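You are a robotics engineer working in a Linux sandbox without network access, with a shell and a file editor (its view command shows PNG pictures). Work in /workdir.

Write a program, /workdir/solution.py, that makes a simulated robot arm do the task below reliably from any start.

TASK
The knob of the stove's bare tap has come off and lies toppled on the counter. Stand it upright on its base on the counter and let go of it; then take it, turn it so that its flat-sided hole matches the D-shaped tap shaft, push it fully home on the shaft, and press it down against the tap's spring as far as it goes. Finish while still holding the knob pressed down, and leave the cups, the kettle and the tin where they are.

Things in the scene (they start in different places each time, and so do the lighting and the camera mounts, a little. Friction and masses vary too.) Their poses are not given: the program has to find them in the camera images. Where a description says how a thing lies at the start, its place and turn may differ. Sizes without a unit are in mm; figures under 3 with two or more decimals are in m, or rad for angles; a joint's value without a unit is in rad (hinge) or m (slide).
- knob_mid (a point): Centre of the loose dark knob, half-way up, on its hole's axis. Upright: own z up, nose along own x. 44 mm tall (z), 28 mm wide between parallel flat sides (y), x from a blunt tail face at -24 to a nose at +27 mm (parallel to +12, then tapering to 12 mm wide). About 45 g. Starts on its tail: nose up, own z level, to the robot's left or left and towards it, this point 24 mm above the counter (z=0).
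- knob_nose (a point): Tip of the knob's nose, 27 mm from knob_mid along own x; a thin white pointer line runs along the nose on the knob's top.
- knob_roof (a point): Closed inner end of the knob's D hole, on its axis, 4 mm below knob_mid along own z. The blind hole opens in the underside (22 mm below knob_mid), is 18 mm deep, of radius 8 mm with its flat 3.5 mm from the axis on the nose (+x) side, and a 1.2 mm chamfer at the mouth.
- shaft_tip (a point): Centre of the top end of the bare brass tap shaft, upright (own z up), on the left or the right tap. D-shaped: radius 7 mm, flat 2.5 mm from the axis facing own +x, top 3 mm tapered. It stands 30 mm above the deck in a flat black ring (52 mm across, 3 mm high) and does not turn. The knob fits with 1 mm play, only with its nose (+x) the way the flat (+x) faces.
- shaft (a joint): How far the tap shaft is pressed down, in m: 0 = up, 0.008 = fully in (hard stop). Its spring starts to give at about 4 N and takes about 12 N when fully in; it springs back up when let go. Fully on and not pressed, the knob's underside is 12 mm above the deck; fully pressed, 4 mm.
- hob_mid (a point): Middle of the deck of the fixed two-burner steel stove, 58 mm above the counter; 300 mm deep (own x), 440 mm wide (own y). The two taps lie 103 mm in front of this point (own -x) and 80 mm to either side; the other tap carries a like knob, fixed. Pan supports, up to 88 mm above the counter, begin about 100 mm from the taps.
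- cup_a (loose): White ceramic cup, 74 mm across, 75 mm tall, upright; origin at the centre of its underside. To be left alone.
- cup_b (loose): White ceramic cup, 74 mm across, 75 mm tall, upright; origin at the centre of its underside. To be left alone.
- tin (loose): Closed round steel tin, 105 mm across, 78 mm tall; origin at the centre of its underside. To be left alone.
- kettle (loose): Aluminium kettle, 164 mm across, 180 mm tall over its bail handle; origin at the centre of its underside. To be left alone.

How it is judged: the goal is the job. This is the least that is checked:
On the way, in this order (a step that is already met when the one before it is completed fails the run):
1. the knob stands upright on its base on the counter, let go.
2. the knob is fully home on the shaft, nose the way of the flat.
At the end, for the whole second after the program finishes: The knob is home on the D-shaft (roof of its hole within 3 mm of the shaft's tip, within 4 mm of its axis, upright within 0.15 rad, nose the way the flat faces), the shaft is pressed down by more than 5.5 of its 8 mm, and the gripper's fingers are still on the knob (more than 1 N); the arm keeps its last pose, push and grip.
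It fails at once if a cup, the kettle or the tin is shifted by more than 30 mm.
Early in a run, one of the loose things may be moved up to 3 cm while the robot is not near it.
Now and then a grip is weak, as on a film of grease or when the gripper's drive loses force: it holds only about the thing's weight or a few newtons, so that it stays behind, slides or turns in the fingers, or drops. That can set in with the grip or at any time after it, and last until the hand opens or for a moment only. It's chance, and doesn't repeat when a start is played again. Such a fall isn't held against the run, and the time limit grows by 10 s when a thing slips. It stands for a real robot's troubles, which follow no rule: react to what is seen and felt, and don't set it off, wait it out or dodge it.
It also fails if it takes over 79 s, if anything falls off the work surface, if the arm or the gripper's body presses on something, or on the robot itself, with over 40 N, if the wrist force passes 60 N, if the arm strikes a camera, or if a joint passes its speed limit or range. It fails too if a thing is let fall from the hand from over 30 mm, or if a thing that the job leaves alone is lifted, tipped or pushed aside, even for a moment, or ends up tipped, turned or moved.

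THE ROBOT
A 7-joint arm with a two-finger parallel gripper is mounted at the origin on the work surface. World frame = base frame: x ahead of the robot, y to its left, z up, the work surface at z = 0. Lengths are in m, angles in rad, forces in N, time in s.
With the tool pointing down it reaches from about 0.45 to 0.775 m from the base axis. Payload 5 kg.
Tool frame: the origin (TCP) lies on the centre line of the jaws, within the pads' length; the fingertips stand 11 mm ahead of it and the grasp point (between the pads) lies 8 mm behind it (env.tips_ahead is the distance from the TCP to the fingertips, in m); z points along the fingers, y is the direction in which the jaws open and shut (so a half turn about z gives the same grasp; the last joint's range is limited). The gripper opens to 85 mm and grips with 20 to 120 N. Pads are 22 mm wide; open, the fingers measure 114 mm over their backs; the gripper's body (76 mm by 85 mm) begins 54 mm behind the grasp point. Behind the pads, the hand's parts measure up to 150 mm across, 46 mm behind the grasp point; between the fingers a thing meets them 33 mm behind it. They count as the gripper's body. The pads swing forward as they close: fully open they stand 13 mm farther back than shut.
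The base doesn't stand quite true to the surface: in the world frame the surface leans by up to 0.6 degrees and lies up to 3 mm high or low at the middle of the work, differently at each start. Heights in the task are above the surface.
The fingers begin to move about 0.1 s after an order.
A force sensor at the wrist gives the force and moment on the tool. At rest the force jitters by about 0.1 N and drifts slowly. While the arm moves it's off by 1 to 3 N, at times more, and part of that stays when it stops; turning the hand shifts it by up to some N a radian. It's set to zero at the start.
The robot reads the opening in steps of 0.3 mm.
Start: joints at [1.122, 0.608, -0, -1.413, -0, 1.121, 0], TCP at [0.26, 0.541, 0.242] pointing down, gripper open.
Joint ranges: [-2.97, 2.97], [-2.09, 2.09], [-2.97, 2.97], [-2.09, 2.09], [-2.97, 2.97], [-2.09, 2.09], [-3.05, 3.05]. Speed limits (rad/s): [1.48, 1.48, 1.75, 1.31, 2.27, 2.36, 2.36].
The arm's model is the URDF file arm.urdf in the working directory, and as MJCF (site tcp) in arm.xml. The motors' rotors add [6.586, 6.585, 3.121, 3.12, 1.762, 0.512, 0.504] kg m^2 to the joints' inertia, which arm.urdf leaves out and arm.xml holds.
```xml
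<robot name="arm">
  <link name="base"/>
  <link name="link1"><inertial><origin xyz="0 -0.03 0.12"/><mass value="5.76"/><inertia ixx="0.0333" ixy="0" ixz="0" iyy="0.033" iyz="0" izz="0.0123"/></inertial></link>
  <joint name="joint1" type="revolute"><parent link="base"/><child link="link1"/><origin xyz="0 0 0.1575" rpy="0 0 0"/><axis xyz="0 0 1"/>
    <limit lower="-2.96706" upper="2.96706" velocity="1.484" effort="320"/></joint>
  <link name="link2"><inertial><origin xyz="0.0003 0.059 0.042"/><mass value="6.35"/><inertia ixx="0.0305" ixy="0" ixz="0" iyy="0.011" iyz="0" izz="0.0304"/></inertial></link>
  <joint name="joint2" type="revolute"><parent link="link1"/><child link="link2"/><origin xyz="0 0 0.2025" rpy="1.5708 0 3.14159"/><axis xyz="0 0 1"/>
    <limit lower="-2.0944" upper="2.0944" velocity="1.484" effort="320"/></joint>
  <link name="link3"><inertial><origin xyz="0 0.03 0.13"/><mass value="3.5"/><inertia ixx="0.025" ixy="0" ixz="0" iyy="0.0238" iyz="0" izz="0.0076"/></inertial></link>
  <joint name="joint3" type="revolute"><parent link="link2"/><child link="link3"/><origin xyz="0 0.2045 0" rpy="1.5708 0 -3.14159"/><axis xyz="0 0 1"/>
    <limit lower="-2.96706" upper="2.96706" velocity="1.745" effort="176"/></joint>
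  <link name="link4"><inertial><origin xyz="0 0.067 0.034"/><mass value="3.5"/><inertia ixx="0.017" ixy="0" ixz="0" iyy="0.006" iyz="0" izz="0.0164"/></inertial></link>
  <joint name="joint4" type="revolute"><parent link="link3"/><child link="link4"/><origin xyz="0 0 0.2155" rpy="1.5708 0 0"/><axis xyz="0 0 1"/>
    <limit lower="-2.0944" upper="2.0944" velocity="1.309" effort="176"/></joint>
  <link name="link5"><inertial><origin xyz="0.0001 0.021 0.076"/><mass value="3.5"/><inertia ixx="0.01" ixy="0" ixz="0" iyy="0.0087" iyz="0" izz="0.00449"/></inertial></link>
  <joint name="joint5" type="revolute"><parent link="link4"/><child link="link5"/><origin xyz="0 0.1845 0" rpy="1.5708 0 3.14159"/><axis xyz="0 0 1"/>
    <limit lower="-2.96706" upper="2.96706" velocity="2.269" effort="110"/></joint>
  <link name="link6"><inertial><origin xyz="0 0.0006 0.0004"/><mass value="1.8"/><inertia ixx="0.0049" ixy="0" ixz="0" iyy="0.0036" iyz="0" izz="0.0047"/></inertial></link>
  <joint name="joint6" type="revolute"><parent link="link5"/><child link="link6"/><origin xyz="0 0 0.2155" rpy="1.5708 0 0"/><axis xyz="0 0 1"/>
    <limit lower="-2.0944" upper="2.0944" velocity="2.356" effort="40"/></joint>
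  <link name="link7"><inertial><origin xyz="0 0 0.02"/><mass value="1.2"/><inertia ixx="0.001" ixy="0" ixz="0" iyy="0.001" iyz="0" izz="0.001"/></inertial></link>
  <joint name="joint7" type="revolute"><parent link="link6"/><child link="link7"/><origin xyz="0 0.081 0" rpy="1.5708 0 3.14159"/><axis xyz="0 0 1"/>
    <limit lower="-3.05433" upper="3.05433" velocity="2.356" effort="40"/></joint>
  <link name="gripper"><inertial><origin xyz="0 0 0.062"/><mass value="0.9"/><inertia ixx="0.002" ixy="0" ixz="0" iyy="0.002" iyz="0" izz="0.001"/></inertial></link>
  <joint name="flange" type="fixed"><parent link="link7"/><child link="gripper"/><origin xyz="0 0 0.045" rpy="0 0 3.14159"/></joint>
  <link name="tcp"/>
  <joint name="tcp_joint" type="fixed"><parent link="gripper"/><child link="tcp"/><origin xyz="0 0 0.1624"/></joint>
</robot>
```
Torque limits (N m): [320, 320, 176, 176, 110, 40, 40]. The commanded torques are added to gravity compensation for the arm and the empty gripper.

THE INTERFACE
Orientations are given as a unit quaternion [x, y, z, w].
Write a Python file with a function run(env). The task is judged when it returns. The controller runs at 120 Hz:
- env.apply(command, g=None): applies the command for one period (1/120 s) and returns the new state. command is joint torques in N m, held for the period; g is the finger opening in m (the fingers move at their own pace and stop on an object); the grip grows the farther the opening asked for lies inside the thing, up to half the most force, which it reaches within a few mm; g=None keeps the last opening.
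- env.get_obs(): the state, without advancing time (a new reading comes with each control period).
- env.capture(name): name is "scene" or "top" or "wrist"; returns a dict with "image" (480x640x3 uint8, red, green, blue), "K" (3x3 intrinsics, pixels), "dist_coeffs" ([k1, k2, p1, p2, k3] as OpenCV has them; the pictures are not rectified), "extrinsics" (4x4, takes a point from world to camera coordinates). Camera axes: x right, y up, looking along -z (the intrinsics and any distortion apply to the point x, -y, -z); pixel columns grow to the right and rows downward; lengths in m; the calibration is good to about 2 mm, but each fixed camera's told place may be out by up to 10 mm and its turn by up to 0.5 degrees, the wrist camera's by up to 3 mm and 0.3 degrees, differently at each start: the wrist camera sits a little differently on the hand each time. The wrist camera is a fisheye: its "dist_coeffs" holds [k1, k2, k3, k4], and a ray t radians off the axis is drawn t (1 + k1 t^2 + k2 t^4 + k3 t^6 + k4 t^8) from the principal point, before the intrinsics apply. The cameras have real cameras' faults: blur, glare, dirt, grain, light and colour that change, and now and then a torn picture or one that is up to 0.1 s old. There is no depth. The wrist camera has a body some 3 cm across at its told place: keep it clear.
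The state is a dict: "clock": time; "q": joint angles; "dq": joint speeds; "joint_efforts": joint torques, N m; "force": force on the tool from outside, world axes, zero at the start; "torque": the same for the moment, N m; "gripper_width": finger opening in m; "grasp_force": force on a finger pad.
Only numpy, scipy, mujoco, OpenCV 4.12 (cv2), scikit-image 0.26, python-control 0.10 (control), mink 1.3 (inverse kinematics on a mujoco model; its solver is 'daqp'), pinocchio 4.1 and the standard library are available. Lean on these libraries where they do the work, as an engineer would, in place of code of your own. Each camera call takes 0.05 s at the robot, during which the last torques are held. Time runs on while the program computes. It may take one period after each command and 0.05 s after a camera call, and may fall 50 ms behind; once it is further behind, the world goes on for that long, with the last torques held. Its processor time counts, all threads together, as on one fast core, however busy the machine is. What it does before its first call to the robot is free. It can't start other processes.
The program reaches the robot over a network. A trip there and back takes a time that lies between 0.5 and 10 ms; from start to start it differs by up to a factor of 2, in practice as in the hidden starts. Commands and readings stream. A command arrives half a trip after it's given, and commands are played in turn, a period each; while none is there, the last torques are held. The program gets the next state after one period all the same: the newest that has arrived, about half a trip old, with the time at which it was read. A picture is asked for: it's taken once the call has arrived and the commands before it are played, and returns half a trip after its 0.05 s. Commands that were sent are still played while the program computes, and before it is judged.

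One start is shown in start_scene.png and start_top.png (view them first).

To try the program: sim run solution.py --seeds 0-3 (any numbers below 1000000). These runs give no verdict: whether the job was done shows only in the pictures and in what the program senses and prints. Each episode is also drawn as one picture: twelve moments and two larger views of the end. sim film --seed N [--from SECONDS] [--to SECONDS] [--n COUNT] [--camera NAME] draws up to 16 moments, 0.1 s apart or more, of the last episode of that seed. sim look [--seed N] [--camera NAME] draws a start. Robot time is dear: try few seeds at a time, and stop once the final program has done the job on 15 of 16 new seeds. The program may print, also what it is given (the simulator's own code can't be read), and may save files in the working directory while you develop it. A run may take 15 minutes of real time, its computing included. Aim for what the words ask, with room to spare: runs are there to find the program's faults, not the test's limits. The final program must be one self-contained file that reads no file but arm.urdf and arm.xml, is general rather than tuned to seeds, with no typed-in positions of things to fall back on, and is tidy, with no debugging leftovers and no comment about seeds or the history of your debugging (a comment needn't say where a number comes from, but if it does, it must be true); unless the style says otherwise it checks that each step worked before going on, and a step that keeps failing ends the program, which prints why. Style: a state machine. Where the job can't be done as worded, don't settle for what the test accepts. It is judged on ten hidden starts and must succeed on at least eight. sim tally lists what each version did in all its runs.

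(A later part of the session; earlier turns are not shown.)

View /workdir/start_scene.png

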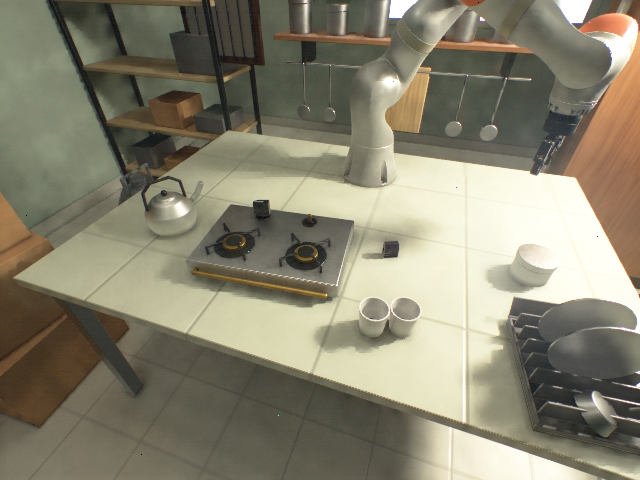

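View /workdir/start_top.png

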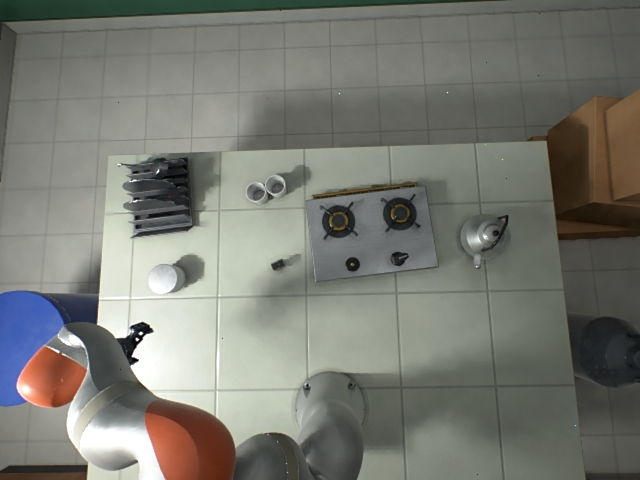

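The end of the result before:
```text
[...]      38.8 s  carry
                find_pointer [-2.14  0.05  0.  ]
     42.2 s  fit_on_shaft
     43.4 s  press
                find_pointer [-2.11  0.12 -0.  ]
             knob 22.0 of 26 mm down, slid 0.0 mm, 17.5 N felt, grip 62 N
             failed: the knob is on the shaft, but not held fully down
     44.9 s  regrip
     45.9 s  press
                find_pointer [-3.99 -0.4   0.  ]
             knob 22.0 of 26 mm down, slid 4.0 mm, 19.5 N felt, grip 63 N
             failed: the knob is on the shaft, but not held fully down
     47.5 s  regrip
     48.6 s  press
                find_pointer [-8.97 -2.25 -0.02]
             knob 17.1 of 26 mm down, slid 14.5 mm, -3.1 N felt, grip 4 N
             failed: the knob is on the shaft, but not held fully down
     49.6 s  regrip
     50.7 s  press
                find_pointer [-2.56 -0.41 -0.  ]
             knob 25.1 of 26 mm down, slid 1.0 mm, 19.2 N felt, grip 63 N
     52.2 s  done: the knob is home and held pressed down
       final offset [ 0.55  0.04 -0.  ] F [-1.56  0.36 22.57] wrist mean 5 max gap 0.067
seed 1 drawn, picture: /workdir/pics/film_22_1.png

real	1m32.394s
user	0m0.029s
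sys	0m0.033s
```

View /workdir/pics/film_22_1.png

```bash
cd /workdir; cat > /tmp/off.py <<'E'
import sys;sys.path.insert(0,'/workdir')
from solution import *
import pickle
np.set_printoptions(precision=2,suppress=True,linewidth=170)
no=lambda:0
def load(s):
    L=pickle.load(open(f'/workdir/data/r{s}.pkl','rb'))
    def dec(x):
        if isinstance(x,tuple) and len(x)==3 and isinstance(x[0],str):
            v=View(*L['shots'][x[1]]);v.eye=x[2];return v
        if isinstance(x,list): return [dec(y) for y in x]
        if isinstance(x,tuple):
            t=tuple(dec(y) for y in x)
            return Pose(*t) if len(t)==2 and np.shape(t[1])==(3,3) else t
        return no if x is None else x
    return L,[(n,dec(a),dec(r)) for n,a,r in L['calls']]
def draw(v,P,r,sz=400):
    u=v.project(P);c=u.mean(0).astype(int);k=sz/(2*r)
    M=np.array([[k,0,sz/2-k*c[0]],[0,k,sz/2-k*c[1]]]);im=cv2.warpAffine(v.rgb,M,(sz,sz),flags=cv2.INTER_CUBIC)
    im=((im/np.percentile(im,99.5)).clip(0,1)**.6*255).astype('u1')
    for p in u: cv2.circle(im,(p*k+M[:,2]).round().astype(int),1,(255,0,0),-1)
    return im
def sheet(T,n,f='/tmp/T.png'):
    T=T+[0*T[0]]*(-len(T)%n);cv2.imwrite(f,np.vstack([np.hstack(T[i:i+n]) for i in range(0,len(T),n)])[...,::-1])
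if __name__=='__main__':
  T=[]
  for s in sys.argv[1:]:
    L,C=load(s)
    for n,a,r in C:
        if n=='find_knob':
            for v in a[0][-2:]: T.append(draw(v,np.vstack([knob_outline(v,r[2])[0],place(r[2],POINTER)]),80))
        if n=='find_pointer': T.append(draw(a[0],place(a[1],np.vstack([POINTER,KNOB_CORNERS])),130))
  sheet(T,5)
E
python /tmp/off.py 1; python - <<'E'
import pickle,numpy as np
np.set_printoptions(precision=1,suppress=True,linewidth=170)
T=pickle.load(open('/workdir/data/r1.pkl','rb'))['trace']
for r in T[T[:,0]>42][::12]: print(round(r[0],2),r[8:11],np.r_[r[11]*1e3,r[12]],r[13:16]*1e3,r[16:19]*1e3)
E
```

View /tmp/T.png

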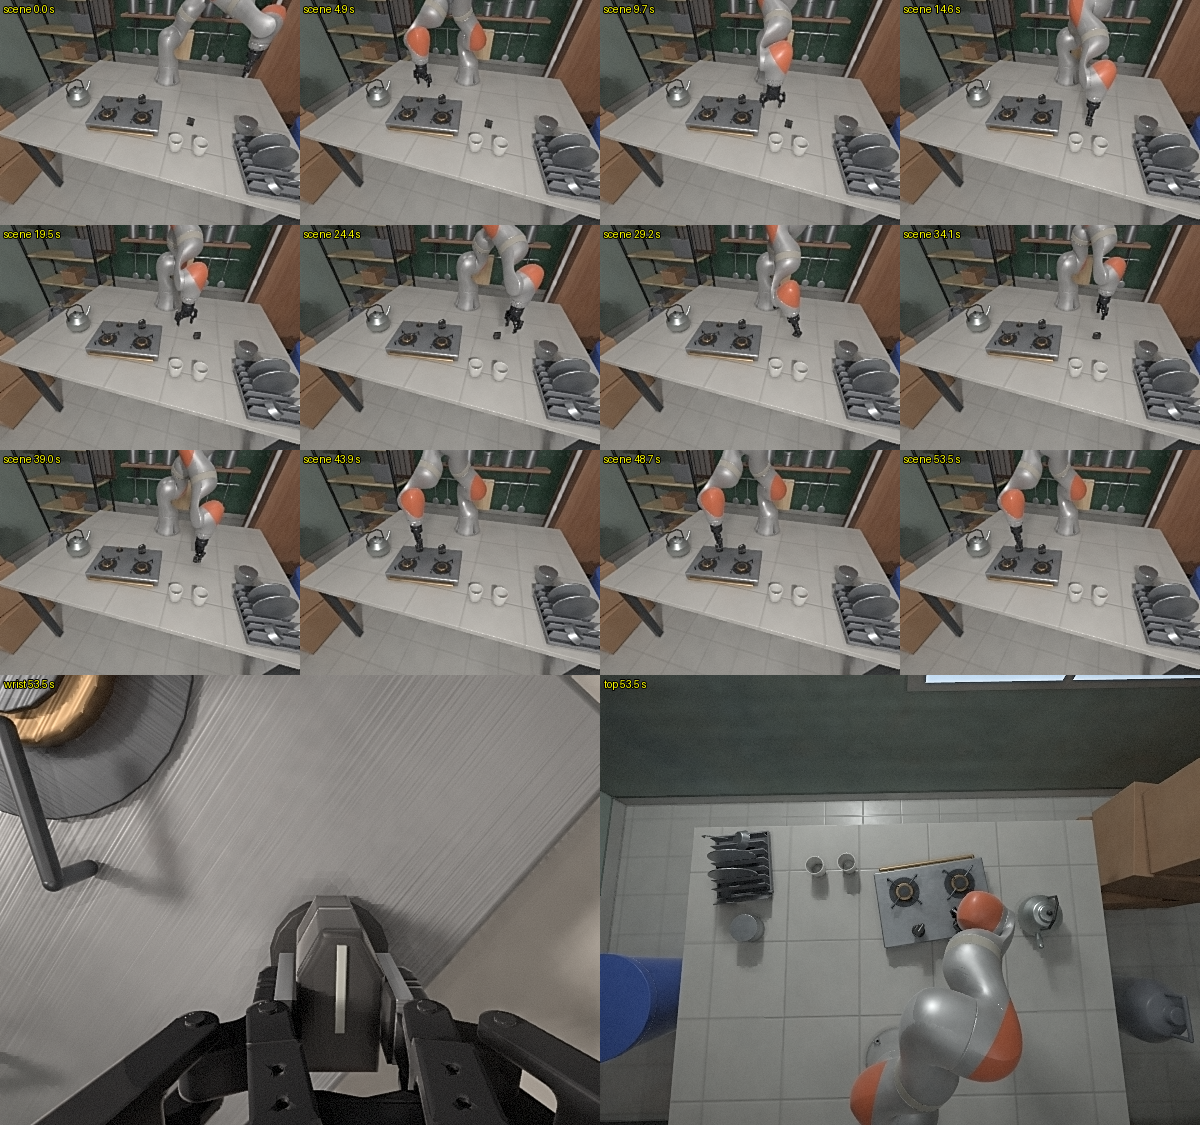

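```text
42.01 [-1.4  0.7 -0.1] [26.8 58.9] [ 509.6 -247.   122.5] [nan nan nan]
42.11 [-1.5  0.7 -0.1] [26.8 58.9] [ 509.6 -246.9  122.5] [nan nan nan]
42.21 [-1.3  0.7 -0.2] [26.8 58.9] [ 509.6 -246.9  122.5] [nan nan nan]
42.31 [-1.1  0.5  0.3] [26.8 58.9] [ 509.4 -246.9  122. ] [ 509.6 -247.   121.1]
42.41 [-1.7  0.6 -0.2] [26.8 58.9] [ 509.2 -246.8  120.1] [ 509.6 -247.   119.1]
42.51 [-1.2  0.7 -0.2] [26.8 58.9] [ 509.2 -246.8  117.6] [ 509.6 -247.   117.1]
42.61 [-1.2 -0.   0. ] [26.8 58.9] [ 509.2 -246.8  115.2] [ 509.6 -247.   115.1]
42.71 [-1.2 -0.  -0.1] [26.8 58.9] [ 509.2 -247.   113.1] [ 509.6 -247.   113.1]
42.81 [-1.   0.  -0.5] [26.8 58.9] [ 509.3 -247.   111.1] [ 509.6 -247.   111.1]
42.91 [-1.4  0.4 -0.4] [26.8 58.9] [ 509.4 -247.   109.1] [ 509.6 -247.   109.1]
43.01 [-1.6  0.3 -0.4] [26.8 58.9] [ 509.5 -247.   107. ] [ 509.6 -247.   107.1]
43.11 [-1.9  0.8 -0.6] [26.8 58.9] [ 509.6 -247.1  105. ] [ 509.6 -247.   105.1]
43.21 [-1.7  0.8 -0.3] [26.8 58.9] [ 509.7 -247.1  102.9] [ 509.6 -247.   103.1]
43.31 [-2.6  1.   3.5] [26.8 59.2] [ 509.7 -247.1  101. ] [ 509.6 -247.   101.1]
43.41 [-2.   0.8  5. ] [26.8 59.4] [ 509.7 -247.1   99.9] [ 509.7 -247.1   99.1]
43.51 [-2.   1.1  6.1] [26.8 59.5] [ 509.7 -247.1   99. ] [ 509.7 -247.1   97.1]
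43.61 [-1.9  0.7  7. ] [26.8 59.6] [ 509.7 -247.1   97.9] [ 509.7 -247.1   95.1]
43.71 [-1.9  0.5  8.4] [26.8 59.8] [ 509.7 -247.1   96.5] [ 509.7 -247.1   93.1]
43.81 [-1.2  0.4  9.6] [26.8 60. ] [ 509.6 -247.1   95.2] [ 509.7 -247.1   91.1]
43.91 [-1.5  0.3 11.1] [26.8 60.1] [ 509.6 -247.1   93.8] [ 509.7 -247.1   89.1]
44.01 [-1.2  0.3 13.2] [26.8 60.6] [ 509.6 -247.1   93.5] [ 509.7 -247.1   87.1]
44.11 [-2.2  0.9 21.8] [26.8 61.6] [ 509.6 -247.1   93.4] [ 509.7 -247.1   85.1]
44.21 [-2.4  1.  26. ] [26.8 62. ] [ 509.7 -247.1   93.4] [ 509.7 -247.1   83.1]
44.31 [-1.9  0.6 20.3] [26.8 61.5] [ 509.6 -247.1   93.4] [ 509.7 -247.1   82.4]
44.41 [-2.1  0.6 21.5] [26.8 61.6] [ 509.6 -247.1   93.4] [ 509.7 -247.1   82.4]
44.51 [-1.9  0.7 22.1] [26.8 61.6] [ 509.6 -247.1   93.4] [ 509.7 -247.1   82.4]
44.61 [-1.7  0.3 21.8] [26.8 61.6] [ 509.6 -247.1   93.4] [ 509.7 -247.1   82.4]
44.87 [-1.5  0.4 21.7] [26.8 61.6] [ 509.6 -247.1   93.4] [ 509.7 -247.1   82.4]
44.97 [-3.8  1.3 10.6] [26.8 60.3] [ 509.8 -247.2   94. ] [nan nan nan]
45.07 [-1.7  0.6  0.1] [40.2  0. ] [ 509.7 -247.1   93.4] [nan nan nan]
45.17 [-1.5  0.6  0.1] [44.9  0. ] [ 509.5 -247.1   93.2] [nan nan nan]
45.27 [-1.6  0.6 -0.1] [44.9  0. ] [ 509.5 -247.1   93.4] [nan nan nan]
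45.37 [-1.4  0.7  0.2] [44.9  0. ] [ 509.6 -247.1   94.7] [nan nan nan]
45.47 [-1.6  0.7  0.5] [44.9  0. ] [ 509.6 -247.1   96.6] [nan nan nan]
45.57 [-1.5  0.4  0.3] [44.9  0. ] [ 509.6 -247.1   97.4] [nan nan nan]
45.67 [-1.7  0.5 -0.1] [44.9  0. ] [ 509.6 -247.1   97.4] [nan nan nan]
45.77 [-1.8  0.4 -0.3] [37.9  0. ] [ 509.6 -247.1   97.4] [nan nan nan]
45.87 [-2.2  0.8  3. ] [27.1 60.1] [ 509.6 -247.1   97.5] [nan nan nan]
45.97 [-1.5  0.6  3.4] [27.1 60.1] [ 509.6 -247.1   97.6] [ 509.6 -247.1   97.1]
46.07 [-1.2  0.2  4.1] [27.1 60.2] [ 509.6 -247.1   96.7] [ 509.6 -247.1   95.1]
46.17 [-1.3  0.1  5.6] [27.1 60.4] [ 509.6 -247.1   95.2] [ 509.6 -247.1   93.1]
46.27 [-1.1  0.2  7.1] [27.1 60.6] [ 509.6 -247.1   93.6] [ 509.6 -247.1   91.1]
46.37 [-1.   0.4  8.4] [27.1 60.8] [ 509.5 -247.1   92.2] [ 509.6 -247.1   89.1]
46.47 [-1.5  0.9 10.5] [27.1 60.9] [ 509.5 -247.1   90.8] [ 509.6 -247.1   87.1]
46.57 [-2.4  0.6 16.2] [27.1 61.9] [ 509.5 -247.1   89.5] [ 509.6 -247.1   85.1]
46.67 [-2.   0.5 15.8] [27.1 61.8] [ 509.6 -247.1   89.5] [ 509.6 -247.1   83.1]
46.77 [-2.7  0.9 21.8] [27.1 62.7] [ 509.6 -247.1   89.4] [ 509.6 -247.1   81.1]
46.87 [-2.8  1.  26.5] [27.1 63.1] [ 509.6 -247.1   89.4] [ 509.6 -247.1   79.1]
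46.97 [-2.3  0.7 21.1] [27.1 62.8] [ 509.6 -247.1   89.5] [ 509.6 -247.1   78.5]
47.07 [-2.3  0.6 22.4] [27.1 62.8] [ 509.6 -247.1   89.4] [ 509.6 -247.1   78.4]
47.17 [-1.6  0.7 22.7] [27.1 62.8] [ 509.5 -247.1   89.4] [ 509.6 -247.1   78.4]
47.27 [-1.6  0.3 22.4] [27.1 62.8] [ 509.5 -247.1   89.4] [ 509.6 -247.1   78.4]
47.52 [-1.4  0.4 22.6] [27.1 62.8] [ 509.5 -247.1   89.4] [ 509.6 -247.1   78.4]
47.62 [-3.4  1.4 10.9] [27.1 61.5] [ 509.7 -247.2   89.9] [nan nan nan]
47.72 [-1.5  0.5  0.2] [40.2  0. ] [ 509.5 -247.1   89.4] [nan nan nan]
47.82 [-1.2  0.4  0.3] [44.9  0. ] [ 509.4 -247.1   89.2] [nan nan nan]
47.92 [-1.6  0.6 -0.5] [44.9  0. ] [ 509.4 -247.    89.5] [nan nan nan]
48.02 [-1.3  0.8  0.3] [44.9  0. ] [ 509.5 -247.1   92.1] [nan nan nan]
48.12 [-1.5  0.3  0.8] [44.9  0. ] [ 509.5 -247.1   95.7] [nan nan nan]
48.22 [-1.3  0.5  0.5] [44.9  0. ] [ 509.5 -247.1   97.4] [nan nan nan]
48.32 [-1.3  0.4  0.1] [44.9  0. ] [ 509.5 -247.1   97.4] [nan nan nan]
48.42 [-1.5  0.6  0. ] [37.9  0. ] [ 509.5 -247.1   97.4] [nan nan nan]
48.52 [-1.7  1.1  3.3] [27.1 60.1] [ 509.6 -247.1   97.5] [nan nan nan]
48.62 [-1.4  0.5  3.2] [27.1 60.1] [ 509.5 -247.1   97.6] [ 509.6 -247.1   97.1]
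48.72 [-1.1  0.3  4. ] [27.1 60.3] [ 509.5 -247.1   96.7] [ 509.6 -247.1   95.1]
48.82 [-1.4  0.8  0.7] [27.9  4.3] [ 509.3 -246.9   94.8] [ 509.6 -247.1   93.1]
48.92 [-1.3  0.6  0.6] [27.9  3.7] [ 509.2 -246.8   92.1] [ 509.6 -247.1   91.1]
49.02 [-1.2  0.4  0.4] [27.9  3.7] [ 509.1 -246.8   89.4] [ 509.6 -247.1   89.1]
49.12 [-1.4  0.4  0.4] [27.9  3.7] [ 509.1 -246.8   87. ] [ 509.6 -247.1   87.1]
49.22 [-1.4  0.5  0.6] [27.9  3.7] [ 509.2 -246.9   84.9] [ 509.6 -247.1   85.1]
49.32 [-1.7  0.5  0.1] [27.9  3.7] [ 509.5 -247.    83.5] [ 509.6 -247.1   84.6]
49.58 [-1.4  0.4 -0.1] [27.9  3.6] [ 510.  -247.3   83.9] [ 509.6 -247.1   84.6]
49.68 [-1.4  0.5  0.5] [27.9  3.7] [ 510.1 -247.4   83.9] [nan nan nan]
49.78 [-1.4  0.3  0.4] [39.9  0. ] [ 510.  -247.3   83.9] [nan nan nan]
49.88 [-1.5  0.3  0.2] [44.9  0. ] [ 510.  -247.3   83.9] [nan nan nan]
49.98 [-1.8  0.5 -0.7] [44.9  0. ] [ 510.  -247.3   84.2] [nan nan nan]
50.08 [-1.4  0.7 -0.5] [44.9  0. ] [ 510.1 -247.4   88.1] [nan nan nan]
50.18 [-1.3  0.6  0.7] [44.9  0. ] [ 510.1 -247.3   94.2] [nan nan nan]
50.28 [-1.7  0.8  0.8] [44.9  0. ] [ 510.1 -247.3   97.3] [nan nan nan]
50.38 [-1.7  0.5  0. ] [44.9  0. ] [ 510.  -247.3   97.4] [nan nan nan]
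50.48 [-1.5  0.6  0.2] [39.1  0. ] [ 510.1 -247.3   97.5] [nan nan nan]
50.58 [-2.3  0.7  3.4] [27.1 60.1] [ 510.1 -247.3   97.5] [nan nan nan]
50.68 [-1.6  0.8  3.6] [27.1 60.1] [ 510.1 -247.3   97.6] [ 510.1 -247.4   97.3]
50.78 [-1.   0.1  4.3] [27.1 60.2] [ 510.  -247.3   96.8] [ 510.1 -247.4   95.3]
50.88 [-0.9  0.3  5.7] [27.1 60.4] [ 510.  -247.3   95.3] [ 510.1 -247.4   93.3]
50.98 [-1.2  0.4  7.4] [27.1 60.6] [ 510.  -247.3   93.7] [ 510.1 -247.4   91.3]
51.08 [-1.3  0.4  8.5] [27.1 60.8] [ 510.  -247.3   92.3] [ 510.1 -247.4   89.3]
51.18 [-1.7  0.6 10. ] [27.1 60.9] [ 510.  -247.3   90.9] [ 510.1 -247.4   87.3]
51.28 [-2.2  1.1 11.4] [27.1 61.2] [ 510.  -247.3   89.6] [ 510.1 -247.4   85.3]
51.38 [-1.9  0.8 15.2] [27.1 61.8] [ 510.  -247.3   89.5] [ 510.1 -247.4   83.3]
51.48 [-2.9  1.1 21.6] [27.1 62.7] [ 510.  -247.4   89.5] [ 510.1 -247.4   81.3]
51.58 [-2.9  1.  26.6] [27.1 63.1] [ 510.  -247.4   89.4] [ 510.1 -247.4   79.3]
51.68 [-2.4  0.8 21.2] [27.1 62.8] [ 510.  -247.4   89.5] [ 510.1 -247.4   78.5]
51.78 [-2.   1.2 22.7] [27.1 62.9] [ 510.  -247.3   89.4] [ 510.1 -247.4   78.4]
51.88 [-1.7  0.7 22.9] [27.1 62.9] [ 510.  -247.3   89.4] [ 510.1 -247.4   78.4]
51.98 [-1.7  0.6 22.7] [27.1 62.9] [ 510.  -247.3   89.5] [ 510.1 -247.4   78.4]
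52.23 [-1.5  0.3 22.5] [27.1 62.9] [ 510.  -247.3   89.5] [ 510.1 -247.4   78.4]
```

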